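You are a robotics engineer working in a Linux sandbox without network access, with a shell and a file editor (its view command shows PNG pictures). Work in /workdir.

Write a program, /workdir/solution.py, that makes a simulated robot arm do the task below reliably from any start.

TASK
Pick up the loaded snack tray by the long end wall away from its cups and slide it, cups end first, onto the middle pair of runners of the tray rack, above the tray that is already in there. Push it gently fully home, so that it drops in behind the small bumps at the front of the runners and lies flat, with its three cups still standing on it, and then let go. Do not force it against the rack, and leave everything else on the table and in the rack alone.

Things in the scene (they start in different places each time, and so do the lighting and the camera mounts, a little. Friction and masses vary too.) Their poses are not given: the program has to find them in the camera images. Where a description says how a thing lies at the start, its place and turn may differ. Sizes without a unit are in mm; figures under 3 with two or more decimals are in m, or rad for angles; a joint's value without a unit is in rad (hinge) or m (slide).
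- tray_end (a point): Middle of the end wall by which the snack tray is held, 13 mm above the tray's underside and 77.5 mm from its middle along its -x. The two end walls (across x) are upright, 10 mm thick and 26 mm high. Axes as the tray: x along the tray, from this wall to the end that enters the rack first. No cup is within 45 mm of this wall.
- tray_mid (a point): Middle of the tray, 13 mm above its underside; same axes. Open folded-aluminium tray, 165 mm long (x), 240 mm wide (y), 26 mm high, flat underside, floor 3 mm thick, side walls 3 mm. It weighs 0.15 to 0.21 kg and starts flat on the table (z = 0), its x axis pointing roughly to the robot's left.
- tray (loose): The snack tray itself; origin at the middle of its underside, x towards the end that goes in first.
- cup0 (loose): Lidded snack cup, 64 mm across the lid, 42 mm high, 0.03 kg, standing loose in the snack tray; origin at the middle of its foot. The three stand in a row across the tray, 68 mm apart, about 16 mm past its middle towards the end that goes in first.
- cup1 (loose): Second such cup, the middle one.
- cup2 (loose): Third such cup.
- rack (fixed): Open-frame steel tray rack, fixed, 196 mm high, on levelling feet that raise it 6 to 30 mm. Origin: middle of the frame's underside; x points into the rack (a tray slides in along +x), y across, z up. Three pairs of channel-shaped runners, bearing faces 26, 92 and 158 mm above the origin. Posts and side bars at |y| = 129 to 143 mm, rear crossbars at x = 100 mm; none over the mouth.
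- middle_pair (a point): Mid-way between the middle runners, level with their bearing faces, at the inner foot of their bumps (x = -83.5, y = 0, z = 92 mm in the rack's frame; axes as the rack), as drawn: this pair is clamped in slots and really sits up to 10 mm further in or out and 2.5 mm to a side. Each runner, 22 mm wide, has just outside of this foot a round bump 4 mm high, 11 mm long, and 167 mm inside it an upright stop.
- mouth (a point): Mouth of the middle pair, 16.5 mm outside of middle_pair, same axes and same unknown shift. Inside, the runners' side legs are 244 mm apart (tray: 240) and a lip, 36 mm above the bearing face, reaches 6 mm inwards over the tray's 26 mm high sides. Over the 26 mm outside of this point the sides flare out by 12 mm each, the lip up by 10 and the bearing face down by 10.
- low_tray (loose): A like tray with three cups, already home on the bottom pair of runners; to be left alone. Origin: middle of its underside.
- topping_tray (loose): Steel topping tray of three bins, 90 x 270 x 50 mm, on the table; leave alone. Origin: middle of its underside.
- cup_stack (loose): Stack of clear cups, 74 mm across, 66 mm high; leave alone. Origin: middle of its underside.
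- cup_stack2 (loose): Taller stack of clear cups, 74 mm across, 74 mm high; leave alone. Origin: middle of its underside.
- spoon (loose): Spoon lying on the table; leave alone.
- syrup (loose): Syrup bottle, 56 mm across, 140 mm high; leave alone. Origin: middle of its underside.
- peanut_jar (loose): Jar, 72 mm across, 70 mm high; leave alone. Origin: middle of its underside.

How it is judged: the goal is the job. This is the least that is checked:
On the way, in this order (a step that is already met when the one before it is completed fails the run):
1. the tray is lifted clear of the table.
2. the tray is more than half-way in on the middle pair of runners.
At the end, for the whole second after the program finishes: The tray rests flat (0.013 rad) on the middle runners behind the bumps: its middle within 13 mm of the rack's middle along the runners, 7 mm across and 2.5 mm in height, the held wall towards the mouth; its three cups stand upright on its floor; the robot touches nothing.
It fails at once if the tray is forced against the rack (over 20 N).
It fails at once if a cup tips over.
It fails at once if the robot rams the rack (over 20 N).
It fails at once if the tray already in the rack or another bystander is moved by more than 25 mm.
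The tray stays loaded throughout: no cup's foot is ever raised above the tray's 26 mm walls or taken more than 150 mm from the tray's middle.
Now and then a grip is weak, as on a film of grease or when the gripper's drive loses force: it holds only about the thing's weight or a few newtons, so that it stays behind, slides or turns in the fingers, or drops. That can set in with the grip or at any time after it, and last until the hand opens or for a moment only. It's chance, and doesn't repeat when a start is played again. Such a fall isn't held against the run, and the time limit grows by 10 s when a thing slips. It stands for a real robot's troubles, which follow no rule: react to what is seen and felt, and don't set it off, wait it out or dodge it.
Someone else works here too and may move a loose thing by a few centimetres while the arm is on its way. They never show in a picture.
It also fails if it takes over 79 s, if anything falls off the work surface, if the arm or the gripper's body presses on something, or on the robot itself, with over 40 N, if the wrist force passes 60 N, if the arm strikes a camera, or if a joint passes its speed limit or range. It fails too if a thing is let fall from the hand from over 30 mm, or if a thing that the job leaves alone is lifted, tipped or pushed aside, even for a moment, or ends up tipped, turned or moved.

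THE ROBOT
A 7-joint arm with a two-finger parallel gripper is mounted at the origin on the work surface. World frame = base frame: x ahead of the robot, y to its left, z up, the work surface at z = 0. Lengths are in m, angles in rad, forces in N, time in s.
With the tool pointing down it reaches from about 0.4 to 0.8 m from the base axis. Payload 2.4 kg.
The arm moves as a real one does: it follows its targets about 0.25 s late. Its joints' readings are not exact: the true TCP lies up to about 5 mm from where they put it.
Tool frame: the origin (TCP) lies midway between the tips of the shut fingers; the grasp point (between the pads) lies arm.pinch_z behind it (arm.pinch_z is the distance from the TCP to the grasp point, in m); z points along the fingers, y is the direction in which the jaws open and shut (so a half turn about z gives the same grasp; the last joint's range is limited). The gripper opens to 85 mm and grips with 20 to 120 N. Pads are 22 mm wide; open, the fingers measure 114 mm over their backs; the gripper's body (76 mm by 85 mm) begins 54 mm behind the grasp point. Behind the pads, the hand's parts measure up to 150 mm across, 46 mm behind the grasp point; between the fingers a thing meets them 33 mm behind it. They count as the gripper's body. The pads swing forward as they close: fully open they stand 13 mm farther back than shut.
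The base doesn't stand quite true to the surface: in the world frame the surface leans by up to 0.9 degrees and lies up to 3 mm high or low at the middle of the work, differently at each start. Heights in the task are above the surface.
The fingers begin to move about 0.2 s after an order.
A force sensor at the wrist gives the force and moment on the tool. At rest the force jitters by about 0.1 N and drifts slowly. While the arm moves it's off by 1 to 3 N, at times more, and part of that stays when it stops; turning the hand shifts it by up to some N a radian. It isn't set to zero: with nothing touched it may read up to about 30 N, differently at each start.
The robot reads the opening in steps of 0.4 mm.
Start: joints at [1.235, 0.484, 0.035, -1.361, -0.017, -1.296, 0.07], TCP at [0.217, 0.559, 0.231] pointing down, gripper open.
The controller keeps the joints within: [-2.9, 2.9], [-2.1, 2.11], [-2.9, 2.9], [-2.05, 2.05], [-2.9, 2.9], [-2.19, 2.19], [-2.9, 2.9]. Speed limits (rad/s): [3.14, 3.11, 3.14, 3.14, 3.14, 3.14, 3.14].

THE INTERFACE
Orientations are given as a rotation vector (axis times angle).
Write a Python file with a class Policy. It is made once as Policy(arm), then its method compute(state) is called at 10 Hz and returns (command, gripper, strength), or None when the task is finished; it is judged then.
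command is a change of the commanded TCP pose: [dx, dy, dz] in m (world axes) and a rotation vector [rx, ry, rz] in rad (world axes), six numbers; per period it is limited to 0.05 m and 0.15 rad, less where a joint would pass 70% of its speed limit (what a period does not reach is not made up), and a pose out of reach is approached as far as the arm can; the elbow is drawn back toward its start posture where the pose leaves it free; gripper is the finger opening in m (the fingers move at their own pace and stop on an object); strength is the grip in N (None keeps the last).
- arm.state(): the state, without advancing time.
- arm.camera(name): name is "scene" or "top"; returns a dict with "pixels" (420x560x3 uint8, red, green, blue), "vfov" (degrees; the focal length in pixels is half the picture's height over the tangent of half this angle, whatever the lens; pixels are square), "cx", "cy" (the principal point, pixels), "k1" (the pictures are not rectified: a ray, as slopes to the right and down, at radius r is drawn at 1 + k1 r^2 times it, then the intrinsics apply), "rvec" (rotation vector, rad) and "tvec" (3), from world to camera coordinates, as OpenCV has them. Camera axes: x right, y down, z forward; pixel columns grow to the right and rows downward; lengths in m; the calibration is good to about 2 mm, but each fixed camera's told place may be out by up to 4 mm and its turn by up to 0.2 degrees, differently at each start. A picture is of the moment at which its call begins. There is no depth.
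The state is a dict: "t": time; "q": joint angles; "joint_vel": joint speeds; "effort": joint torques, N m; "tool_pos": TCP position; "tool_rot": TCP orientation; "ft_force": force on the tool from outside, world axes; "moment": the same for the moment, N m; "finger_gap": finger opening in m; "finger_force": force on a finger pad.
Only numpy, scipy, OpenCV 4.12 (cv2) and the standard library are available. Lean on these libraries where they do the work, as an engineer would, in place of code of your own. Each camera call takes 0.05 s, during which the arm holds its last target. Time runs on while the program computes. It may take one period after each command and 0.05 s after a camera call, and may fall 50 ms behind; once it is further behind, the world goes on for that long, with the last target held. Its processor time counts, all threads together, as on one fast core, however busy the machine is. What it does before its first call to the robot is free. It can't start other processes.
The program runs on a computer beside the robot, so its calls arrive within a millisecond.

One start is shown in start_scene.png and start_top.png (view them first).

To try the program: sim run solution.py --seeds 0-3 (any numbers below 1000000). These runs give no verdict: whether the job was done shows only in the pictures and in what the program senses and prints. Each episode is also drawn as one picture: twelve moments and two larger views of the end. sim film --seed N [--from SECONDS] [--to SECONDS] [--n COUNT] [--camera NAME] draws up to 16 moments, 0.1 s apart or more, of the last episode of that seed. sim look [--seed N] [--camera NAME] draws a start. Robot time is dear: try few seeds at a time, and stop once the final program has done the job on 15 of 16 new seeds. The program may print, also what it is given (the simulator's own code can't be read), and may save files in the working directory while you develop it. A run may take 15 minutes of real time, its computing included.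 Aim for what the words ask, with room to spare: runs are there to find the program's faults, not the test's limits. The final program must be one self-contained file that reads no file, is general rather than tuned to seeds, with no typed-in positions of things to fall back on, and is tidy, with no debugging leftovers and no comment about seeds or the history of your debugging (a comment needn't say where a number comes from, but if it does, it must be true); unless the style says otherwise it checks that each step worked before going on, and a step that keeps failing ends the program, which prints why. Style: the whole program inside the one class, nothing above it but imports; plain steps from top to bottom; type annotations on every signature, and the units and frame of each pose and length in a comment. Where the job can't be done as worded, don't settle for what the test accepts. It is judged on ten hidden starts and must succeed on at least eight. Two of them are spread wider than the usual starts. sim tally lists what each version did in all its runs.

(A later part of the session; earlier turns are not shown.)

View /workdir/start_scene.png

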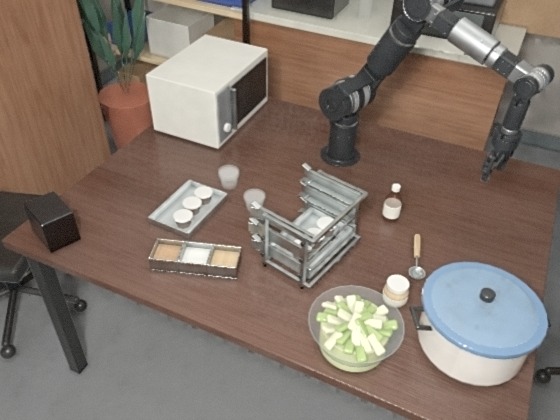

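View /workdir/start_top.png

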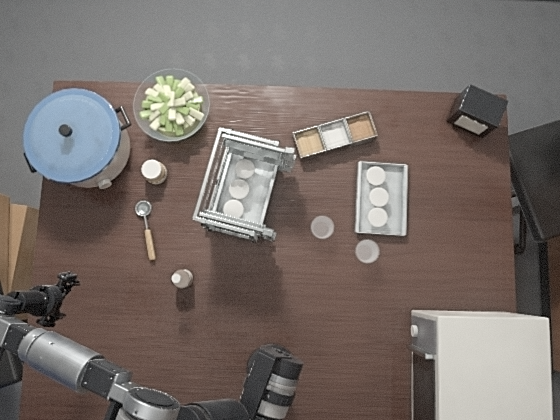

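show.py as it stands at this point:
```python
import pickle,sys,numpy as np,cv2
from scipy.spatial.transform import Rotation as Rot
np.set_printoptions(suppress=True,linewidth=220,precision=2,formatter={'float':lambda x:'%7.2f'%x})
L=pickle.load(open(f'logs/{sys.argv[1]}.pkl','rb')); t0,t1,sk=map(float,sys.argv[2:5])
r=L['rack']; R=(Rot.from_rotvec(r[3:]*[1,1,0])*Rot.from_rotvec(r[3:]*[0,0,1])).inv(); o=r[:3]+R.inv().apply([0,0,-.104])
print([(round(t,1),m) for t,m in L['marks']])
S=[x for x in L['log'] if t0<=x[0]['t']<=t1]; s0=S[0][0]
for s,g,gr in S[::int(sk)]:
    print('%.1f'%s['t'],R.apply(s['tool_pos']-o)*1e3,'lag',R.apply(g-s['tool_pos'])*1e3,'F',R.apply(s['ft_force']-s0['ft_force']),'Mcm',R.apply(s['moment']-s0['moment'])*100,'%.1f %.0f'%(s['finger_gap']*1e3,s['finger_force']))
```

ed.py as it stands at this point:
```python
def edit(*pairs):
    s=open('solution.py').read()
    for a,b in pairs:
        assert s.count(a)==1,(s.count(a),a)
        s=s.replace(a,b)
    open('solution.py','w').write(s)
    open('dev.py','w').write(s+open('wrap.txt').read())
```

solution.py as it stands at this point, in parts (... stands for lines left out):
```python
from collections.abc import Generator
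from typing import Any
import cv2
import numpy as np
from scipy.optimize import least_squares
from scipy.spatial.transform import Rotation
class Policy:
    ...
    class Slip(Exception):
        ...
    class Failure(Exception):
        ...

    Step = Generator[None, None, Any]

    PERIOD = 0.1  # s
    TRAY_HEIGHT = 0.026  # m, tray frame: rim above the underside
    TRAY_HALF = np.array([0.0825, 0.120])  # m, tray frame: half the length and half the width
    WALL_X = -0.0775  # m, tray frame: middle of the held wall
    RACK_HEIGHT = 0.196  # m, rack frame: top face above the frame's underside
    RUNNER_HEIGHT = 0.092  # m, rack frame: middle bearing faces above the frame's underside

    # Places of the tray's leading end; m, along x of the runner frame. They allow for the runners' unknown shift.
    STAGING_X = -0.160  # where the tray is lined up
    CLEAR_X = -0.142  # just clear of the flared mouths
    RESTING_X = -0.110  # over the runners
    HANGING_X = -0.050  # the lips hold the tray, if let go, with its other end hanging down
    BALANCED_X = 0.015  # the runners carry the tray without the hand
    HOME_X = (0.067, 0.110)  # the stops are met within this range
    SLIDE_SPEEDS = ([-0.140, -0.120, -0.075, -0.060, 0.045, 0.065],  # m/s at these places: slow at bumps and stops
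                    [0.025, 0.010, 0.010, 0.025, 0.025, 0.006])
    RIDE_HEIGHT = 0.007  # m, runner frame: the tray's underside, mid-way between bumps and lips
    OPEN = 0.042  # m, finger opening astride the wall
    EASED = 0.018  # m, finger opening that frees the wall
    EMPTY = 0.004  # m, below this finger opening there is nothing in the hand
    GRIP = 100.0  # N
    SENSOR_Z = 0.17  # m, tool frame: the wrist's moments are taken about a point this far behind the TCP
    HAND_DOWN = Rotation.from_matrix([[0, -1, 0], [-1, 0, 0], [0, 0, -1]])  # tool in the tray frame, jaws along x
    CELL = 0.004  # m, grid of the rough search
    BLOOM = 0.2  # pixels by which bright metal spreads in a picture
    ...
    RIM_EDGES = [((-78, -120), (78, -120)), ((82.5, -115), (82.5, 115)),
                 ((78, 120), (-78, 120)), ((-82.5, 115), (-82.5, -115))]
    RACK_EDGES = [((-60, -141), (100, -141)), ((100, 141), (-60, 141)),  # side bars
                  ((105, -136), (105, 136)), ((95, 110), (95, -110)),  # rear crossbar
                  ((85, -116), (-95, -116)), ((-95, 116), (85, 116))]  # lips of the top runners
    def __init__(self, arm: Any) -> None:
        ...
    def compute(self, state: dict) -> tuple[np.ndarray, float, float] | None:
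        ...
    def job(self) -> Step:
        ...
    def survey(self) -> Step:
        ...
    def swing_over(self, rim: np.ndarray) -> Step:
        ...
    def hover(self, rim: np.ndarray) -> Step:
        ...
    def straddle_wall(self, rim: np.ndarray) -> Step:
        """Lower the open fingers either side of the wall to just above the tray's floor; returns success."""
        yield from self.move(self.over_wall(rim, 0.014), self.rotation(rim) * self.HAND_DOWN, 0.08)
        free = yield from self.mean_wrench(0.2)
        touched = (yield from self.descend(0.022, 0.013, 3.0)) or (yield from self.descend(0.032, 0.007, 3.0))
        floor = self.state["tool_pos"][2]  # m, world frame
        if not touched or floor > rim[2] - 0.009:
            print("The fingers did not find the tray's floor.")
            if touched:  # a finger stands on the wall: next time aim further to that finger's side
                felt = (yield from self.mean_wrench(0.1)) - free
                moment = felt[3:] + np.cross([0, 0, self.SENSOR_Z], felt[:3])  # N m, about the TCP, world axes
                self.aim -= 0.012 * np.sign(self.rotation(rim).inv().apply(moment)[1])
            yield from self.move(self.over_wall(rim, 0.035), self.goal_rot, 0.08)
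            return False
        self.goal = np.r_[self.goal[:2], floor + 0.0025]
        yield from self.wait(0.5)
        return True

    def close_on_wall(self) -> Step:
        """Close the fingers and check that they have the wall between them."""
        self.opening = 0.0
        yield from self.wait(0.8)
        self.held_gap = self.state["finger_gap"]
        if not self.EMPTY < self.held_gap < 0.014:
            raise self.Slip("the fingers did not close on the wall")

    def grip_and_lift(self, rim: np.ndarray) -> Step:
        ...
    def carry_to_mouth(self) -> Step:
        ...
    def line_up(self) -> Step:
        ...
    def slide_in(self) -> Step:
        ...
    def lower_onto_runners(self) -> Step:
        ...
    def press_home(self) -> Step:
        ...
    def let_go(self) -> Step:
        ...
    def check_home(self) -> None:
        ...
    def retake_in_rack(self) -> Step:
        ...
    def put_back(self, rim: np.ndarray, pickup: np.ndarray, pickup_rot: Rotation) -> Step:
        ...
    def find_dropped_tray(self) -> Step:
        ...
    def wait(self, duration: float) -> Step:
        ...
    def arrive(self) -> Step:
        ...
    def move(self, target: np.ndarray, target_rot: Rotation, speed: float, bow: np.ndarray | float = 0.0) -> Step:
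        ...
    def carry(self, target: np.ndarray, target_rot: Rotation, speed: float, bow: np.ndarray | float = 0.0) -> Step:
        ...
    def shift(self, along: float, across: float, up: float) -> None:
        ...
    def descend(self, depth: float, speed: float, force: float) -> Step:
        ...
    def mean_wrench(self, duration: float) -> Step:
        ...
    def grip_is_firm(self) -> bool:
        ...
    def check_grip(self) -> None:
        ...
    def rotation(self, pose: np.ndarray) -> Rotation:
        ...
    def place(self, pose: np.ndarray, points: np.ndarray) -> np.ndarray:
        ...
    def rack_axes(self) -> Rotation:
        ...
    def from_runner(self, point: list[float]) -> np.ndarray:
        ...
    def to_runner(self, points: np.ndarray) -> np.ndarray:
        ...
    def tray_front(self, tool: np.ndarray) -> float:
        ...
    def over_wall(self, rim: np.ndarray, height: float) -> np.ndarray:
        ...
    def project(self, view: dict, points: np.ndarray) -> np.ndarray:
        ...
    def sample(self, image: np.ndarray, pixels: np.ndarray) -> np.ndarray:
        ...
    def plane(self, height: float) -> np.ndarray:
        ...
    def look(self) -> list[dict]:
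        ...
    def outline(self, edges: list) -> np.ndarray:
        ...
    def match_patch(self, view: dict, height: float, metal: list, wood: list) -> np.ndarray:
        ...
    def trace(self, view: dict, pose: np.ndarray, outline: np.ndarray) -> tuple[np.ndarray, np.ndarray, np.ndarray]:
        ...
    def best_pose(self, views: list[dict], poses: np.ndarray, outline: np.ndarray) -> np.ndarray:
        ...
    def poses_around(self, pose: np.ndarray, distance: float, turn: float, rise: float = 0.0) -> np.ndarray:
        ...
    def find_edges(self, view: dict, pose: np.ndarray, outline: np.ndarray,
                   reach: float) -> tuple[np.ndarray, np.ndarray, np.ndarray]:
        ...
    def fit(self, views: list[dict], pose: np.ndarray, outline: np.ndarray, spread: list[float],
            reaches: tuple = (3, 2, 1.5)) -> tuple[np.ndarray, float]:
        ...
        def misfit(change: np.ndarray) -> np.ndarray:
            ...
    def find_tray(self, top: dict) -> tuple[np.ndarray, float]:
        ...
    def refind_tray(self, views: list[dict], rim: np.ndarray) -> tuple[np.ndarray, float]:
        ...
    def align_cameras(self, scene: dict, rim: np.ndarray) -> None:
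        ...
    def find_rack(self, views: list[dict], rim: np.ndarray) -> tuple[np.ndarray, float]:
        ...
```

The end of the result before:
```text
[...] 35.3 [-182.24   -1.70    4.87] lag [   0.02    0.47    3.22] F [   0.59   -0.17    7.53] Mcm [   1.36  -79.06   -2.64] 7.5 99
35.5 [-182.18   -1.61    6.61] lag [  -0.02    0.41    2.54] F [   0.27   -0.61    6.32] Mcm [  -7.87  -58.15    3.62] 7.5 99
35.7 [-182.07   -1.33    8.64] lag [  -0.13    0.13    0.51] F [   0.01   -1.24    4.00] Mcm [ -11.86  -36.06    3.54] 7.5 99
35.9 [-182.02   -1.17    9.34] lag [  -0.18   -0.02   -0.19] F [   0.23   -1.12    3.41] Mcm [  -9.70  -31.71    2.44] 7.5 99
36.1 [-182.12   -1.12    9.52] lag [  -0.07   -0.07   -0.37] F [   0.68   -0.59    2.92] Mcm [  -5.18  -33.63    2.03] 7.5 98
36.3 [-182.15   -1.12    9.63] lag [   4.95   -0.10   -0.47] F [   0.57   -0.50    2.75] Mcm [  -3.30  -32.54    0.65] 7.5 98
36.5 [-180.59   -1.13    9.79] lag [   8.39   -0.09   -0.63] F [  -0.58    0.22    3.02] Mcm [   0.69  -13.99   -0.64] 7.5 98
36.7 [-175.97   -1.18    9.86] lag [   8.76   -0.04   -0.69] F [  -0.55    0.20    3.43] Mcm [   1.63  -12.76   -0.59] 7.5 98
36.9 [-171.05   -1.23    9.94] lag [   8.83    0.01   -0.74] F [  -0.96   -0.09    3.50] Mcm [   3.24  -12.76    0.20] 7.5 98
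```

```bash
cd /workdir; python3 show.py 05724 13 14.3 1;python3 show.py 19602 13.5 14.8 1; sim tally
```

```text
[(0.0, 'swing_over'), (4.3, 'hover'), (6.2, 'straddle_wall'), (12.7, 'grip_and_lift'), (13.8, 'put_back'), (14.7, 'grip_and_lift'), (17.2, 'carry_to_mouth'), (19.6, 'line_up'), (21.0, 'slide_in'), (43.5, 'lower_onto_runners'), (45.2, 'press_home'), (48.0, 'let_go'), (51.1, None)]
13.0 [-430.32   36.19 -102.49] lag [   0.01    0.18   -0.53] F [   0.00    0.00    0.00] Mcm [   0.00    0.00    0.00] 42.1 0
13.1 [-430.26   36.28 -102.47] lag [  -0.04    0.09   -0.55] F [  -0.04    0.29   -0.13] Mcm [   0.60    0.22   -0.50] 42.1 0
13.2 [-430.25   36.35 -102.47] lag [  -0.05    0.03   -0.55] F [  -0.20    0.09   -0.09] Mcm [  -0.01    0.36   -0.35] 28.7 0
13.3 [-430.26   36.31 -102.44] lag [  -0.04    0.06   -0.59] F [  -0.11    0.08    0.01] Mcm [   0.64    0.31    0.01] 13.8 0
13.4 [-430.37   36.32 -102.07] lag [   0.07    0.06   -0.95] F [  -0.35    0.10   -0.55] Mcm [   0.25   22.33    0.66] 7.8 98
13.5 [-430.37   36.32 -102.08] lag [   0.06    0.06   -0.95] F [   0.22    0.40    1.76] Mcm [   6.83   11.01    1.04] 7.8 99
13.6 [-430.31   36.34 -102.20] lag [   0.01    0.04   -0.82] F [  -0.34   -0.41   -2.86] Mcm [  -7.39   16.28   -1.12] 9.3 40
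13.7 [-430.22   36.38 -102.22] lag [  -0.09   -0.01   -0.12] F [   0.21   -0.04    0.88] Mcm [  -0.35    9.01   -1.43] 9.7 17
13.8 [-430.23   36.38 -102.24] lag [  -0.08   -0.01   -0.10] F [   0.36    0.31    1.56] Mcm [   8.96    5.15    0.08] 9.7 16
13.9 [-430.23   36.36 -102.26] lag [  -0.08    0.00   -0.08] F [   0.54    0.47    1.43] Mcm [   9.74    4.69   -0.49] 9.7 16
14.0 [-430.23   36.34 -102.26] lag [  -0.07    0.03   -0.08] F [   0.25    0.16   -0.46] Mcm [   4.18    9.08    0.76] 9.7 16
14.1 [-430.22   36.35 -102.23] lag [  -0.09    0.02   -0.11] F [   0.12   -0.33   -1.31] Mcm [  -5.95   14.59   -0.57] 9.7 16
14.2 [-430.24   36.34 -102.09] lag [  -0.07    0.02   -0.25] F [   0.21   -0.09   -1.22] Mcm [  -5.40   12.95   -0.01] 9.7 16
[(0.0, 'swing_over'), (4.6, 'hover'), (6.6, 'straddle_wall'), (13.2, 'grip_and_lift'), (14.3, 'put_back'), (15.2, 'grip_and_lift'), (17.7, 'carry_to_mouth'), (21.1, 'line_up'), (22.7, 'slide_in'), (43.5, 'lower_onto_runners'), (45.2, 'press_home'), (48.1, 'let_go'), (51.2, None)]
13.5 [-494.95  103.44 -108.47] lag [  -0.08    0.03   -0.42] F [   0.00    0.00    0.00] Mcm [   0.00    0.00    0.00] 42.1 0
13.6 [-494.99  103.42 -108.38] lag [  -0.04    0.04   -0.51] F [   0.02   -0.10    0.07] Mcm [   0.18   -0.16   -0.48] 42.1 0
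13.7 [-495.01  103.38 -108.31] lag [  -0.02    0.08   -0.58] F [  -0.02   -0.24   -0.05] Mcm [   0.70   -0.15   -0.75] 28.7 0
13.8 [-495.16  103.46 -108.22] lag [   0.13    0.01   -0.67] F [  -0.25    0.24    0.77] Mcm [   5.10   11.31    0.36] 13.8 0
13.9 [-495.14  103.43 -107.90] lag [   0.11    0.04   -0.99] F [  -0.14   -0.19    0.27] Mcm [   7.63    5.14    1.83] 7.8 98
14.0 [-495.14  103.43 -107.90] lag [   0.11    0.04   -0.99] F [   0.31    0.26    2.19] Mcm [  10.58   -5.59   -0.32] 7.8 99
14.1 [-495.10  103.38 -108.00] lag [   0.07    0.09   -0.89] F [  -0.40   -0.68   -1.55] Mcm [  -2.93    6.84   -0.46] 9.3 40
14.2 [-494.82  103.45 -108.14] lag [  -0.21    0.02   -0.06] F [   0.03   -0.45    0.12] Mcm [   1.32    0.46   -0.12] 9.7 11
14.3 [-494.83  103.45 -108.14] lag [  -0.19    0.02   -0.06] F [   0.72   -0.11    0.83] Mcm [   8.48   -8.39    0.51] 9.7 11
14.4 [-494.82  103.41 -108.16] lag [  -0.20    0.05   -0.05] F [   0.72   -0.20    0.81] Mcm [   8.41   -9.95    0.04] 9.7 11
14.5 [-494.86  103.40 -108.16] lag [  -0.16    0.06   -0.05] F [   0.73   -0.10    0.82] Mcm [   7.52  -11.14    0.09] 9.7 11
14.6 [-494.87  103.35 -108.13] lag [  -0.16    0.11   -0.07] F [   0.53   -0.28   -0.98] Mcm [   3.49   -5.21    1.50] 9.7 11
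14.7 [-494.93  103.35 -107.75] lag [  -0.09    0.11   -0.45] F [   0.15   -0.66   -1.64] Mcm [   0.70    0.55    1.06] 7.8 101
version 1, cap.py: 12 runs, on seeds 0-11; peak wrist force 0 N, highest fall 0 mm, largest shift of a thing to be left alone 0 mm
version 2, dev.py: 1 runs, on seeds 0; peak wrist force 9 N, highest fall 0 mm, largest shift of a thing to be left alone 0 mm
version 3, dev.py: 4 runs, on seeds 1-4; peak wrist force 24 N, highest fall 0 mm, largest shift of a thing to be left alone 0 mm
version 4, dev.py: 4 runs, on seeds 1-4; peak wrist force 14 N, highest fall 0 mm, largest shift of a thing to be left alone 0 mm
version 5, dev.py: 8 runs, on seeds 5-12; peak wrist force 12 N, highest fall 0 mm, largest shift of a thing to be left alone 0 mm
version 6, devi.py: 4 runs, on seeds 1-4; peak wrist force 18 N, highest fall 1 mm, largest shift of a thing to be left alone 2 mm
version 7, devi.py: 3 runs, on seeds 1-3; peak wrist force 14 N, highest fall 12 mm, largest shift of a thing to be left alone 0 mm
version 8, devi.py: 2 runs, on seeds 2-3; peak wrist force 14 N, highest fall 2 mm, largest shift of a thing to be left alone 0 mm
The program as it stands hasn't run.
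```

```bash
cd /workdir; python3 - <<'E'
from ed import edit
edit(('''    def close_on_wall''','''    def centre_on_wall(self, rim: np.ndarray) -> Step:
        """Narrow the fingers slowly; if one meets the wall early, centre the hand so the grip does not drag the tray."""
        free, axes = (yield from self.mean_wrench(0.2)), self.rotation(rim)
        for _ in range(14):
            self.opening = max(self.opening - 0.002, self.EASED)
            yield
            moment = axes.inv().apply(self.state["moment"] - free[3:])[1]  # N m, positive from the outer finger
            if abs(moment) > 0.07:
                offset = -np.sign(moment) * (self.opening - self.WALL_THICKNESS) / 2  # m, along the tray's x
                self.aim += offset
                yield from self.move(self.goal + axes.apply([offset, 0, 0]), self.goal_rot, 0.05)
                yield from self.wait(0.4)
                return

    def close_on_wall'''),
('''                    continue
            pickup''','''                    continue
                yield from self.centre_on_wall(rim)
            pickup'''),
('''    RACK_HEIGHT = ''','''    WALL_THICKNESS = 0.010  # m, along the tray's x
    RACK_HEIGHT = '''),
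('''        self.goal = np.r_[self.goal[:2], floor + 0.0025]
        yield from self.wait(0.5)''','''        self.goal = np.r_[self.goal[:2], floor + 0.0025]
        yield from self.wait(0.6)'''))
E
sed -i "s/'straddle_wall',/'straddle_wall','centre_on_wall',/" wrap.txt; cat solution.py wrap.txt > dev.py; sim run dev.py --seeds 1-2 | grep -v printed; python3 show.py 16418 12.5 16.5 1; sed -n 1,420p solution.py; awk 'length>120' solution.py
```

```text
seed 1: ran (48.9 s, 0.2 s of it while the program computed)
  peaks (forces smoothed over 0.04 s; joint_speed as a share of its limit): {'wrist_N': 11.26, 'joint_speed': 0.23}
    tag 16418
       fit t6.3 [-401.7 -114.8 -103.5] [-0.69 -0.03 20.62] 0.84 tcp-> [ 72.5  26.9 -35.4]
    12.6 straddle_wall tcp [-474.1 -142.4  -99.8] front -391.6 F [-0.8 -0.6 -0.2] [ 0.8  2.5 10.5]
    14.4 centre_on_wall tcp [-483.3 -145.9  -99. ] front -400.8 F [-0.7 -0.6 -0.8] [0.2 0.  0.2]
       fit t20.7 [-234.9    4.     7.9] [ 1.2   0.16 -0.08] 0.79 tcp-> [85.5  4.1 19.3]
    39.1 slide_in tcp [-81.3  -4.6  14.2] front 86.6 F [-5.8 -0.6 -0.8] [0.3 0.6 1. ]
    41.6 lower_onto_runners tcp [-82.5  -4.9   6.8] front 85.5 F [ 0.  -0.2 -1.4] [7.9 1.1 5.9]
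    44.4 press_home tcp [-77.5  -4.7   8.5] front 90.4 F [-7.  -2.8 -8.2] [0.2 0.1 0. ]
       fit t47.5 [ 2.4  0.1 -0. ] [-0.   -0.   -0.32] 1.0 tcp-> [ 304.5    4.4 -102.7]
    The tray is home.
seed 2: ran (49.33 s, 0.23 s of it while the program computed)
  peaks (forces smoothed over 0.04 s; joint_speed as a share of its limit): {'wrist_N': 11.75, 'joint_speed': 0.26}
    tag 19602
       fit t6.6 [-417.6  112.2 -110.6] [0.4  0.82 6.47] 0.82 tcp-> [ 76.5   8.6 -36. ]
    13.3 straddle_wall tcp [-495.   103.5 -108.8] front -412.5 F [-0.4 -0.4 -0.5] [ 2.1  1.7 11.3]
    15.7 centre_on_wall tcp [-498.8  103.2 -108.1] front -416.3 F [-0.1 -0.5 -0.5] [0.8 0.1 0.4]
       fit t22.0 [-239.2    1.8   12.8] [-0.18  0.08  0.21] 0.71 tcp-> [81.1  1.8 24.2]
    39.5 slide_in tcp [-82.3  -1.4   9.5] front 81.3 F [-6.8 -0.9 -1. ] [0.2 0.5 0.1]
    41.9 lower_onto_runners tcp [-83.9  -1.6   2.4] front 79.6 F [ 0.  -1.1 -1.1] [7.7 0.2 4. ]
    44.8 press_home tcp [-78.4  -1.5   4.1] front 85.2 F [-5.8 -2.5 -6.1] [0.5 0.  0. ]
       fit t47.9 [-5.2 -0.1 -0. ] [ 0.   -0.    0.01] 1.0 tcp-> [296.6   1.5 -98.6]
    The tray is home.
seed 1 drawn, picture: /workdir/pics/film_40_1.png
seed 2 drawn, picture: /workdir/pics/film_40_2.png
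2 run
[(0.0, 'swing_over'), (4.4, 'hover'), (6.3, 'straddle_wall'), (12.6, 'centre_on_wall'), (14.4, 'grip_and_lift'), (16.7, 'carry_to_mouth'), (20.1, 'line_up'), (21.8, 'slide_in'), (39.1, 'lower_onto_runners'), (41.6, 'press_home'), (44.4, 'let_go'), (47.5, None)]
12.5 [-474.04 -142.32 -100.55] lag [  -0.11   -0.02    0.83] F [   0.00    0.00    0.00] Mcm [   0.00    0.00    0.00] 42.1 0
12.6 [-474.09 -142.40  -99.83] lag [  -0.06    0.06    0.11] F [   0.07    0.01    0.10] Mcm [   0.69   -0.21    1.07] 42.1 0
12.7 [-474.12 -142.46  -99.44] lag [  -0.03    0.12   -0.28] F [   0.17    0.11    0.20] Mcm [  -0.24   -0.30    0.86] 42.1 0
12.8 [-474.14 -142.50  -99.23] lag [  -0.01    0.16   -0.48] F [   0.18    0.07   -0.01] Mcm [   0.65    1.03    0.54] 42.1 0
12.9 [-474.12 -142.55  -99.12] lag [  -0.02    0.21   -0.60] F [   0.26   -0.10   -0.05] Mcm [  -0.64    0.26    0.63] 42.1 0
13.0 [-474.12 -142.41  -99.15] lag [  -0.03    0.07   -0.56] F [  -0.03   -0.02   -0.05] Mcm [   0.55    0.17    0.83] 42.1 0
13.1 [-474.08 -142.42  -99.14] lag [  -0.07    0.08   -0.57] F [   0.02   -0.02   -0.05] Mcm [   0.44    0.79    0.88] 39.9 0
13.2 [-474.11 -142.46  -99.10] lag [  -0.04    0.11   -0.62] F [  -0.10    0.12   -0.04] Mcm [  -0.16   -0.11   -0.23] 38.0 0
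13.3 [-474.12 -142.50  -99.05] lag [  -0.03    0.16   -0.66] F [   0.18    0.12    0.07] Mcm [  -0.03    0.44    0.10] 36.2 0
13.4 [-474.28 -142.53  -98.97] lag [  -0.49   -0.05   -0.75] F [  -0.42   -0.45   -0.16] Mcm [  -7.64    7.26    0.68] 33.9 0
13.5 [-474.38 -142.51  -98.91] lag [  -2.11   -0.71   -0.80] F [  -0.54   -0.24    0.41] Mcm [  -4.56   13.14    0.25] 32.1 0
13.6 [-474.48 -142.48  -98.91] lag [  -4.35   -1.63   -0.79] F [  -0.44   -0.42    0.42] Mcm [  -3.55   10.86   -0.40] 29.8 0
13.7 [-474.56 -142.18  -98.94] lag [  -6.60   -2.80   -0.76] F [   0.04   -0.50   -0.48] Mcm [  -7.20    2.26    0.45] 29.8 0
13.8 [-475.68 -142.48  -98.55] lag [  -7.20   -3.15   -1.15] F [   0.13   -0.41   -0.56] Mcm [   1.52   -0.60    1.35] 29.8 0
13.9 [-477.94 -143.77  -98.36] lag [  -5.57   -2.10   -1.34] F [   0.42   -0.05   -0.58] Mcm [   1.45   -0.99    1.80] 29.8 0
14.0 [-480.16 -144.63  -98.69] lag [  -3.34   -1.24   -1.01] F [   0.15   -0.17   -0.45] Mcm [   0.10    0.76    0.85] 29.8 0
14.1 [-481.90 -145.18  -99.01] lag [  -1.61   -0.68   -0.69] F [   0.34    0.11   -0.31] Mcm [   0.79   -0.13    0.12] 29.8 0
14.2 [-482.86 -145.53  -99.12] lag [  -0.64   -0.33   -0.57] F [   0.37   -0.29   -0.21] Mcm [   0.44    0.58    0.13] 29.8 0
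14.3 [-483.20 -145.71  -99.12] lag [  -0.30   -0.15   -0.58] F [   0.31   -0.12   -0.37] Mcm [  -0.34   -0.33    1.29] 29.8 0
14.4 [-483.32 -145.85  -99.03] lag [  -0.19   -0.01   -0.67] F [   0.33    0.02   -0.36] Mcm [   1.21    0.69    0.82] 29.8 0
14.5 [-483.32 -145.92  -99.03] lag [  -0.19    0.06   -0.67] F [   0.44    0.12   -0.60] Mcm [   0.35    0.76    0.19] 29.8 0
14.6 [-483.36 -145.95  -99.04] lag [  -0.15    0.09   -0.66] F [   0.35   -0.00   -0.46] Mcm [   0.21   -0.26    1.70] 29.8 0
14.7 [-483.39 -145.96  -99.04] lag [  -0.12    0.10   -0.66] F [   0.41   -0.15   -0.42] Mcm [   0.99    0.12    0.41] 29.8 0
14.8 [-483.43 -145.96  -99.05] lag [  -0.08    0.09   -0.65] F [   0.41    0.09   -0.51] Mcm [   0.68    0.39    1.89] 29.8 0
14.9 [-483.47 -145.97  -99.04] lag [  -0.04    0.11   -0.66] F [   0.47    0.04   -0.51] Mcm [   1.28   -0.37    0.64] 16.8 0
15.0 [-483.59 -146.14  -98.76] lag [   0.08    0.28   -0.94] F [   1.10    0.75    3.20] Mcm [  10.94   -0.33   -3.84] 7.8 99
15.1 [-483.58 -146.14  -98.76] lag [   0.08    0.28   -0.93] F [   0.33    0.73    2.61] Mcm [   8.80   11.32   -2.13] 7.8 99
15.2 [-483.60 -146.15  -98.77] lag [   0.10    0.29   -0.93] F [   0.66    1.03    3.00] Mcm [  15.92    5.98    0.03] 7.8 99
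15.3 [-483.62 -146.16  -98.76] lag [   0.11    0.30   -0.94] F [   0.90    1.47    3.46] Mcm [  18.08    3.57   -0.57] 7.8 99
15.4 [-483.62 -146.19  -98.76] lag [   0.11    0.33   -0.26] F [   0.96    1.18    3.77] Mcm [  19.34    2.64    1.88] 7.8 99
15.5 [-483.61 -146.18  -98.77] lag [   0.11    0.32    1.70] F [   0.91    1.64    4.09] Mcm [  26.10    1.27    2.11] 7.8 99
15.6 [-483.65 -146.20  -98.77] lag [   0.14    0.34    4.63] F [   0.81    1.56    4.24] Mcm [  23.78    3.81    3.01] 7.8 99
15.7 [-483.62 -146.21  -98.74] lag [   0.11    0.35    8.04] F [  -0.01    0.55    0.51] Mcm [   5.21   17.80    1.09] 7.8 99
15.8 [-483.31 -145.62  -98.35] lag [  -0.20   -0.24   11.09] F [   0.17    0.00   -3.84] Mcm [  -4.67   21.14    1.63] 7.8 98
15.9 [-483.16 -145.12  -95.98] lag [  -0.35   -0.74   11.65] F [   0.11    0.12   -3.81] Mcm [  -4.49   20.29    1.00] 7.8 98
16.0 [-483.14 -144.71  -92.64] lag [  -0.37   -1.15   10.26] F [  -0.39    0.14   -3.13] Mcm [  -4.15   20.83   -0.31] 7.8 98
16.1 [-483.28 -145.03  -88.85] lag [  -0.22   -0.83    7.15] F [  -0.47    0.12   -3.05] Mcm [  -5.48   21.19    1.18] 7.8 98
16.2 [-483.55 -145.59  -85.40] lag [   0.04   -0.27    3.70] F [   0.05    0.34   -2.95] Mcm [  -6.03   20.17    0.36] 7.8 98
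16.3 [-483.62 -145.82  -83.08] lag [   0.11   -0.04    1.38] F [   0.45    0.13   -3.06] Mcm [  -5.42   18.94   -1.18] 7.8 98
16.4 [-483.65 -145.85  -81.93] lag [   0.14   -0.01    0.23] F [  -0.02   -0.14   -3.15] Mcm [  -6.74   19.26   -0.88] 7.8 98
16.5 [-483.65 -145.81  -81.52] lag [   0.14   -0.05   -0.18] F [  -0.04   -0.05   -3.20] Mcm [  -5.99   19.31    0.30] 7.8 98
from collections.abc import Generator
from typing import Any

import cv2
import numpy as np
from scipy.optimize import least_squares
from scipy.spatial.transform import Rotation


class Policy:
    """Slides the loaded snack tray onto the middle runners of the rack; job() lists the steps.

    Lengths are in m, angles in rad, forces in N and times in s unless a comment says otherwise.
    A pose is [x, y, z, tilt about x, tilt about y, yaw] in the world frame. The tray's pose ("rim") is that of
    the middle of its rim, the rack's that of the middle of its top face; both have the task's axes.
    The runner frame has the rack's axes, its origin in the rack's middle, level with the middle bearing faces.
    Every step is a generator that yields once per control period.
    """

    class Slip(Exception):
        """The grip has given way; the tray has to be taken anew."""

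    class Failure(Exception):
        """The job cannot go on."""

    Step = Generator[None, None, Any]

    PERIOD = 0.1  # s
    TRAY_HEIGHT = 0.026  # m, tray frame: rim above the underside
    TRAY_HALF = np.array([0.0825, 0.120])  # m, tray frame: half the length and half the width
    WALL_X = -0.0775  # m, tray frame: middle of the held wall
    WALL_THICKNESS = 0.010  # m, along the tray's x
    RACK_HEIGHT = 0.196  # m, rack frame: top face above the frame's underside
    RUNNER_HEIGHT = 0.092  # m, rack frame: middle bearing faces above the frame's underside

    # Places of the tray's leading end; m, along x of the runner frame. They allow for the runners' unknown shift.
    STAGING_X = -0.160  # where the tray is lined up
    CLEAR_X = -0.142  # just clear of the flared mouths
    RESTING_X = -0.110  # over the runners
    HANGING_X = -0.050  # the lips hold the tray, if let go, with its other end hanging down
    BALANCED_X = 0.015  # the runners carry the tray without the hand
    HOME_X = (0.067, 0.110)  # the stops are met within this range
    SLIDE_SPEEDS = ([-0.140, -0.120, -0.075, -0.060, 0.045, 0.065],  # m/s at these places: slow at bumps and stops
                    [0.025, 0.010, 0.010, 0.025, 0.025, 0.006])
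    RIDE_HEIGHT = 0.007  # m, runner frame: the tray's underside, mid-way between bumps and lips

    OPEN = 0.042  # m, finger opening astride the wall
    EASED = 0.018  # m, finger opening that frees the wall
    EMPTY = 0.004  # m, below this finger opening there is nothing in the hand
    GRIP = 100.0  # N
    SENSOR_Z = 0.17  # m, tool frame: the wrist's moments are taken about a point this far behind the TCP
    HAND_DOWN = Rotation.from_matrix([[0, -1, 0], [-1, 0, 0], [0, 0, -1]])  # tool in the tray frame, jaws along x

    CELL = 0.004  # m, grid of the rough search
    BLOOM = 0.2  # pixels by which bright metal spreads in a picture
    # Edges of upward faces, with the metal to their left; mm, (x, y) in the tray's and the rack's frame.
    RIM_EDGES = [((-78, -120), (78, -120)), ((82.5, -115), (82.5, 115)),
                 ((78, 120), (-78, 120)), ((-82.5, 115), (-82.5, -115))]
    RACK_EDGES = [((-60, -141), (100, -141)), ((100, 141), (-60, 141)),  # side bars
                  ((105, -136), (105, 136)), ((95, 110), (95, -110)),  # rear crossbar
                  ((85, -116), (-95, -116)), ((-95, 116), (85, 116))]  # lips of the top runners

    def __init__(self, arm: Any) -> None:
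        self.arm = arm
        self.rim_outline = self.outline(self.RIM_EDGES)  # m, tray frame
        self.rack_outline = self.outline(self.RACK_EDGES)  # m, rack frame
        self.scene_shift = np.zeros(2)  # pixels, makes the scene camera agree with the top camera
        self.rack = np.zeros(6)  # pose, found by survey()
        self.aim = 0.0  # m, along the tray's x: where the wall was felt, from where it was seen
        self.hold = np.zeros(3)  # m, tray frame: from the middle of the rim to the TCP
        self.unloaded = np.zeros(6)  # N and N m, world axes: the wrist's reading with an empty hand
        self.held_gap = 0.0  # m, finger opening on the wall
        self.state = arm.state()
        self.goal = np.array(self.state["tool_pos"])  # m, world frame: commanded TCP
        self.goal_rot = Rotation.from_rotvec(self.state["tool_rot"])  # world frame: commanded orientation
        self.sent, self.sent_rot = self.goal, self.goal_rot  # the same, as the controller has it
        self.opening = self.OPEN  # m, commanded
        self.steps = self.job()

    def compute(self, state: dict) -> tuple[np.ndarray, float, float] | None:
        """Advance the job by one period and send the change of the commanded pose (m and rad, world axes)."""
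        self.state = state
        try:
            next(self.steps)
        except StopIteration:
            return None
        except self.Failure as reason:
            print(f"Stopped: {reason}.")
            return None
        change = np.r_[self.goal - self.sent, (self.goal_rot * self.sent_rot.inv()).as_rotvec()]
        self.sent, self.sent_rot = self.goal, self.goal_rot
        return change, self.opening, self.GRIP

    # ------------------------------------------------------------------ the job

    def job(self) -> Step:
        """The whole task, from top to bottom."""
        rim = yield from self.survey()
        yield from self.swing_over(rim)
        astride = False  # whether the open fingers stand either side of the wall
        for _ in range(6):
            if not astride:
                rim = yield from self.hover(rim)
                if not (yield from self.straddle_wall(rim)):
                    continue
                yield from self.centre_on_wall(rim)
            pickup = self.goal, self.goal_rot  # m, world frame
            try:
                yield from self.grip_and_lift(rim)
                yield from self.carry_to_mouth()
                yield from self.line_up()
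                yield from self.slide_in()
                break
            except self.Slip as reason:
                print(f"Taking the tray anew: {reason}.")
                in_hand = self.opening == 0 and self.state["finger_gap"] > self.EMPTY
                astride = in_hand and (yield from self.put_back(rim, *pickup))
                if not astride:
                    rim = yield from self.find_dropped_tray()
        else:
            raise self.Failure("no firm grip on the tray in six tries")
        yield from self.lower_onto_runners()
        yield from self.press_home()
        yield from self.let_go()
        self.check_home()

    def survey(self) -> Step:
        """Find the tray and the rack; returns the tray's pose."""
        for _ in range(3):
            top, scene = self.look()
            rim, tray_seen = self.find_tray(top)
            if tray_seen > 0.6:
                self.align_cameras(scene, rim)
                self.rack, rack_seen = self.find_rack([top, scene], rim)
                if rack_seen > 0.6:
                    return rim
            yield from self.wait(0.3)
        raise self.Failure("cannot find the tray and the rack")

    def swing_over(self, rim: np.ndarray) -> Step:
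        """Rise, and swing over the rack to above the tray."""
        height = self.rack[2] + 0.09  # m, world frame: clear of the rack and all else
        yield from self.move(np.r_[self.goal[:2], height], self.goal_rot, 0.4)
        above = np.r_[self.over_wall(rim, 0.0)[:2], height]  # m, world frame
        outward = 0.1 * np.r_[self.goal[:2] + above[:2], 0]  # m, world axes: the path bows away from the base
        yield from self.move(above, self.rotation(rim) * self.HAND_DOWN, 0.42, bow=outward)
< truncated lines 216-252 >
...max(self.opening - 0.002, self.EASED)
            yield
            moment = axes.inv().apply(self.state["moment"] - free[3:])[1]  # N m, positive from the outer finger
            if abs(moment) > 0.07:
                offset = -np.sign(moment) * (self.opening - self.WALL_THICKNESS) / 2  # m, along the tray's x
                self.aim += offset
                yield from self.move(self.goal + axes.apply([offset, 0, 0]), self.goal_rot, 0.05)
                yield from self.wait(0.4)
                return

    def close_on_wall(self) -> Step:
        """Close the fingers and check that they have the wall between them."""
        self.opening = 0.0
        yield from self.wait(0.8)
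        self.held_gap = self.state["finger_gap"]
        if not self.EMPTY < self.held_gap < 0.014:
            raise self.Slip("the fingers did not close on the wall")

    def grip_and_lift(self, rim: np.ndarray) -> Step:
        """Grip, lift a little, and check that the hand carries the tray's weight and leverage."""
        self.unloaded = yield from self.mean_wrench(0.2)
        yield from self.close_on_wall()
        corners = self.place(rim, np.c_[self.TRAY_HALF * [[1, 1], [1, -1]], [0, 0]])  # m, world frame
        overlap = max(0.0, self.to_runner(corners)[:, 0].max() - self.CLEAR_X)  # m, under the rack's mouths
        yield from self.carry(self.goal + self.rack_axes().apply([-overlap, 0, 0.018]), self.goal_rot, 0.05)
        yield from self.wait(0.3)
        load = (yield from self.mean_wrench(0.2)) - self.unloaded
        leverage = self.rotation(rim).inv().apply(load[3:])[1]  # N m, about the tray's y
        if -load[2] < 1.2 or leverage < 0.1:
            raise self.Slip("the tray did not come up with the hand")

    def carry_to_mouth(self) -> Step:
        """Raise the tray above the things on the table, then bring it in front of the middle runners."""
        staging = self.from_runner([self.STAGING_X - self.TRAY_HALF[0] + self.WALL_X, 0, self.RIDE_HEIGHT + 0.007])
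        yield from self.carry(np.r_[self.goal[:2], staging[2]], self.goal_rot, 0.15)
        yield from self.carry(staging, self.rack_axes() * self.HAND_DOWN, 0.15, bow=self.rack_axes().apply([-0.02, 0, 0]))

    def line_up(self) -> Step:
        """See how the tray hangs in the hand, and bring it square to the runners at the height it rides at."""
        yield from self.arrive()
        self.check_grip()
        tool, tool_rot = self.state["tool_pos"], Rotation.from_rotvec(self.state["tool_rot"])  # m, world frame
        views = self.look()
        rim = np.r_[tool + self.rack_axes().apply([-self.WALL_X, 0, 0.019]), self.rack[3:]]
        rim = self.best_pose(views, self.poses_around(rim, 0.018, 0.05, 0.012), self.rim_outline[:, ::3])
        rim, seen = self.fit(views, rim, self.rim_outline, [0.01, 0.01, 0.01, 0.02, 0.02, 0.05])
        turn = self.rack_axes() * self.rotation(rim).inv()  # world frame
        if seen < 0.4 or turn.magnitude() > 0.1:
            raise self.Slip("the tray is not level in the hand")
        middle = self.from_runner([self.STAGING_X - self.TRAY_HALF[0], 0, self.RIDE_HEIGHT + self.TRAY_HEIGHT])
        self.hold = self.rotation(rim).inv().apply(tool - rim[:3])
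        yield from self.carry(middle + self.rack_axes().apply(self.hold), turn * tool_rot, 0.04)
        yield from self.wait(0.3)

    def slide_in(self) -> Step:
        """Slide the tray along the runners up to the stops, giving way sideways and in height to what is felt."""
        free = yield from self.mean_wrench(0.2)
        snags = 0
        while True:
            front = self.tray_front(self.state["tool_pos"])  # m, runner frame
            force = self.rack_axes().inv().apply(self.state["ft_force"] - free[:3])  # N, runner axes
            blocked, firm = force[0] < -5 or np.linalg.norm(force) > 11, self.grip_is_firm()
            if front < self.RESTING_X:
                self.check_grip()
            if (blocked and front > self.HOME_X[0]) or front > self.HOME_X[1] or (front > self.BALANCED_X and not firm):
                self.shift(front - self.tray_front(self.goal) - 0.001, 0, 0)
                return  # at the stops, or far enough in for press_home(), which needs no grip
            sagging = self.HANGING_X < front < self.BALANCED_X and (blocked or not firm)
            lost = self.state["finger_gap"] < self.EMPTY
            if blocked or sagging or lost:
                snags += 1
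                if snags > 6:
                    raise self.Failure("the tray keeps catching on the runners")
                self.shift(front - self.tray_front(self.goal) - 0.002, 0, 0)
                if sagging or lost:
                    yield from self.retake_in_rack()
                else:  # back off, and try again away from what was felt
                    self.shift(-0.003, np.clip(0.001 * force[1], -0.002, 0.002), 0.002 if force[2] > -1 else -0.002)
                yield from self.wait(0.6)
                continue
            rub = force - np.clip(force, -0.8, [0.8, 0.8, 3.5])  # N, beyond the noise and the tray's weight
            speed = np.interp(self.tray_front(self.goal), *self.SLIDE_SPEEDS)
            give = np.clip(0.0012 * rub, -0.005, 0.005)  # m/s, runner axes
            self.shift(*self.PERIOD * np.r_[speed / (1 + (rub[1:] ** 2).sum() / 9), give[1:]])
            yield

    def lower_onto_runners(self) -> Step:
        """Lower the tray until the runners carry it."""
        yield from self.wait(0.3)
        if not (yield from self.descend(0.028, 0.004, 3.3)):
            raise self.Failure("the runners were not felt under the tray")
        self.goal = np.r_[self.goal[:2], self.state["tool_pos"][2] + 0.001]

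    def press_home(self) -> Step:
        """Ease the grip and press with the outer finger, so the tray squares up and drops in behind the bumps."""
        self.opening = self.EASED
        yield from self.wait(0.7)
        free = yield from self.mean_wrench(0.2)
        while True:
            play = (self.state["finger_gap"] - self.held_gap) / 2  # m, that the finger trails the wall's old place
            front = self.tray_front(self.state["tool_pos"]) - play  # m, runner frame
            push = -self.rack_axes().inv().apply(self.state["ft_force"] - free[:3])[0]
            if push > 5 or front > self.HOME_X[1]:
                break
            self.shift(0.7 * self.PERIOD * np.interp(front + 0.005, *self.SLIDE_SPEEDS), 0, 0)
            yield
        self.goal = self.state["tool_pos"]
        self.shift(-play, 0, 0)
        yield from self.wait(0.2)
        if not self.HOME_X[0] < front <= self.HOME_X[1]:
            raise self.Failure("the stops were not felt where they should be")

    def let_go(self) -> Step:
        """Open, rise out of the rack and move out of the cameras' way."""
        self.opening = 0.034
        yield from self.wait(0.5)
        if self.state["finger_gap"] < 0.028:
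            raise self.Failure("the hand did not open")
        yield from self.move(self.goal + self.rack_axes().apply([0, 0, 0.06]), self.goal_rot, 0.1)
        yield from self.move(self.goal + self.rack_axes().apply([-0.22, 0, 0.06]), self.goal_rot, 0.3)
        yield from self.wait(0.4)

    def check_home(self) -> None:
        """See that the tray lies between the middle runners, where the stops were felt."""
        ends = self.outline([((82.5, -85), (82.5, 85)), ((-82.5, 85), (-82.5, -85))])  # the sides are hidden
        top, _ = self.look()
        rim = np.r_[self.from_runner([0, 0, self.TRAY_HEIGHT]), self.rack[3:]]
        along = np.r_[self.rack_axes().apply([1, 0, 0]), 0, 0, 0]
        rim = self.best_pose([top], rim + np.arange(-0.03, 0.03, 0.001)[:, None] * along, ends)
        rim, seen = self.fit([top], rim, ends, [0.003, 0.003, 0, 0, 0, 0.05], (1.5, 1.5))
        if seen < 0.4 or abs(self.to_runner(rim[:3])[0]) > 0.015 or abs(rim[5] - self.rack[5]) > 0.03:
            raise self.Failure("the tray is not seen at home in the rack")
        print("The tray is home.")

    # ------------------------------------------------------------------ after a slip

    def retake_in_rack(self) -> Step:
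        """Open, see how the tray hangs in the rack's mouth, grip it anew and raise it level again."""
        print("Taking the tray anew in the rack.")
        level, level_rot = self.goal, self.goal_rot  # m, world frame
        self.opening = self.OPEN
        yield from self.wait(0.7)
        views, axes = self.look(), self.rack_axes()
        along, pitch = np.mgrid[-0.03:0.015:0.002, -0.36:0.01:0.015].reshape(2, -1, 1)
        bump = self.from_runner([-0.089, self.to_runner(level)[1], 0.004])  # m, world frame: the tray tips about it
        tilts = pitch * axes.apply([0, 1, 0])  # rad, world axes
        middles = level + axes.apply(along * [1, 0, 0] - self.hold - [0, 0, 0.003]) - bump  # m, from the bump
        poses = np.c_[bump + Rotation.from_rotvec(tilts).apply(middles), tilts + self.rack[3:]]
        rim = self.best_pose(views, poses, self.rim_outline[:, ::2])
        rim, seen = self.fit(views, rim, self.rim_outline, [0.003, 0.003, 0.003, 0.01, 0.01, 0.01], (2, 1.5))
        if seen < 0.35:
            raise self.Slip("the tray fell out of the rack")
        turn = self.rotation(rim) * axes.inv()  # world frame
        yield from self.move(self.place(rim, self.hold + [0, 0, 0.002]), turn * level_rot, 0.03)
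        yield from self.wait(0.4)
        yield from self.close_on_wall()
        slid = self.to_runner(bump + turn.inv().apply(self.goal - bump))[0] - self.to_runner(level)[0]  # m
        yield from self.move(level + axes.apply([slid, 0, 0]), level_rot, 0.02)

    def put_back(self, rim: np.ndarray, pickup: np.ndarray, pickup_rot: Rotation) -> Step:
        """Set the tray down where it was taken (TCP, m, world frame) and open; returns whether it lies as before."""
        if np.linalg.norm(self.goal[:2] - pickup[:2]) > 0.02:
            inside = self.to_runner(self.goal)[0] + self.TRAY_HALF[0] - self.WALL_X - self.STAGING_X  # m
            yield from self.move(self.goal - self.rack_axes().apply([max(inside, 0.0), 0, 0]), self.goal_rot, 0.1)
            back = self.rack_axes().apply([-0.02, 0, 0])  # m, world axes
            yield from self.move(np.r_[pickup[:2], self.goal[2]], pickup_rot, 0.2, bow=back)
        yield from self.move(np.r_[pickup[:2], min(self.goal[2], pickup[2] + 0.02)], pickup_rot, 0.15)
        yield from self.wait(0.2)
        yield from self.descend(self.goal[2] - pickup[2], 0.012, 6.0)
        self.opening = self.OPEN
        yield from self.wait(0.6)
        if (yield from self.descend(self.goal[2] - pickup[2], 0.01, 3.0)):
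            return False
        found, seen = self.refind_tray(self.look(), rim)
        return seen > 0.45 and np.linalg.norm(found[:2] - rim[:2]) < 0.018 and abs(found[5] - rim[5]) < 0.06

    def find_dropped_tray(self) -> Step:
        """Open, move out of the cameras' way, find the tray on the table and go above it; returns its pose."""
        self.opening = self.OPEN
        yield from self.wait(0.4)
        yield from self.move(np.r_[self.goal[:2], max(self.goal[2], 0.14)], self.goal_rot, 0.25)
        yield from self.move(self.goal + self.rack_axes().apply([-0.14, 0, 0]), self.goal_rot, 0.3)
        yield from self.wait(0.4)
        views = self.look()
        rim, seen = self.refind_tray(views, self.find_tray(views[0])[0])
        if seen < 0.55:
            raise self.Failure("the tray is not lying flat on the table")
        yield from self.move(self.over_wall(rim, 0.11), self.rotation(rim) * self.HAND_DOWN, 0.3)
        return rim

    # ------------------------------------------------------------------ moving and feeling

    def wait(self, duration: float) -> Step:
        """Hold the commanded pose."""
        for _ in range(round(duration / self.PERIOD)):
            yield

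    def arrive(self) -> Step:
        """Let the arm come to rest in free space; make up for any part of the path the controller dropped."""
        for _ in range(3):
            yield from self.wait(0.6)
            tool, tool_rot = self.state["tool_pos"], Rotation.from_rotvec(self.state["tool_rot"])  # m, world frame
            if np.linalg.norm(self.goal - tool) < 0.003 and (self.goal_rot * tool_rot.inv()).magnitude() < 0.015:
                return
            target, target_rot = self.goal, self.goal_rot
            self.goal, self.goal_rot = self.sent, self.sent_rot = tool, tool_rot
            yield from self.move(target, target_rot, 0.05)
        raise self.Failure("the arm does not reach its target")

    def move(self, target: np.ndarray, target_rot: Rotation, speed: float, bow: np.ndarray | float = 0.0) -> Step:
        """Move the TCP smoothly to a pose (m, world frame); bow (m, world axes) displaces the path's middle."""
        start, start_rot = self.goal, self.goal_rot
        turn, distance = (target_rot * start_rot.inv()).as_rotvec(), np.linalg.norm(target - start)
        acceleration, turn_speed = 3 * speed, 0.9  # m/s^2 and rad/s; these and the speed are peaks
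        duration = np.pi * max(distance / speed / 2, np.sqrt(distance / acceleration / 2), np.linalg.norm(turn) / turn_speed / 2)
        for phase in np.linspace(0, np.pi, int(duration / self.PERIOD) + 2)[1:]:
            share = (1 - np.cos(phase)) / 2
            self.goal = start + share * (target - start) + np.sin(np.pi * share) * bow
            self.goal_rot = Rotation.from_rotvec(share * turn) * start_rot
            yield

    def carry(self, target: np.ndarray, target_rot: Rotation, speed: float, bow: np.ndarray | float = 0.0) -> Step:
        """As move(), while watching the grip and feeling for obstacles."""
        for _ in self.move(target, target_rot, speed, bow):
            yield
            self.check_grip()
            force = self.state["ft_force"] - self.unloaded[:3]  # N, world axes
            if np.hypot(force[0], force[1]) > 12 or force[2] < -14:
                self.goal = self.state["tool_pos"]
                raise self.Slip("the tray met an obstacle")

    def shift(self, along: float, across: float, up: float) -> None:
        """Shift the commanded TCP (m, runner axes)."""
        self.goal = self.goal + self.rack_axes().apply([along, across, up])

    def descend(self, depth: float, speed: float, force: float) -> Step:
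        """Go down by at most a depth (m) until the upward force has grown by this much; returns whether it has."""
        before = self.state["ft_force"][2]
        """Narrow the fingers slowly; if one meets the wall early, centre the hand so the grip does not drag the tray."""
        yield from self.carry(staging, self.rack_axes() * self.HAND_DOWN, 0.15, bow=self.rack_axes().apply([-0.02, 0, 0]))
        duration = np.pi * max(distance / speed / 2, np.sqrt(distance / acceleration / 2), np.linalg.norm(turn) / turn_speed / 2)
            score += np.tanh((self.sample(smooth, pixels + normal) - self.sample(smooth, pixels - normal)) / 40) @ weight
```

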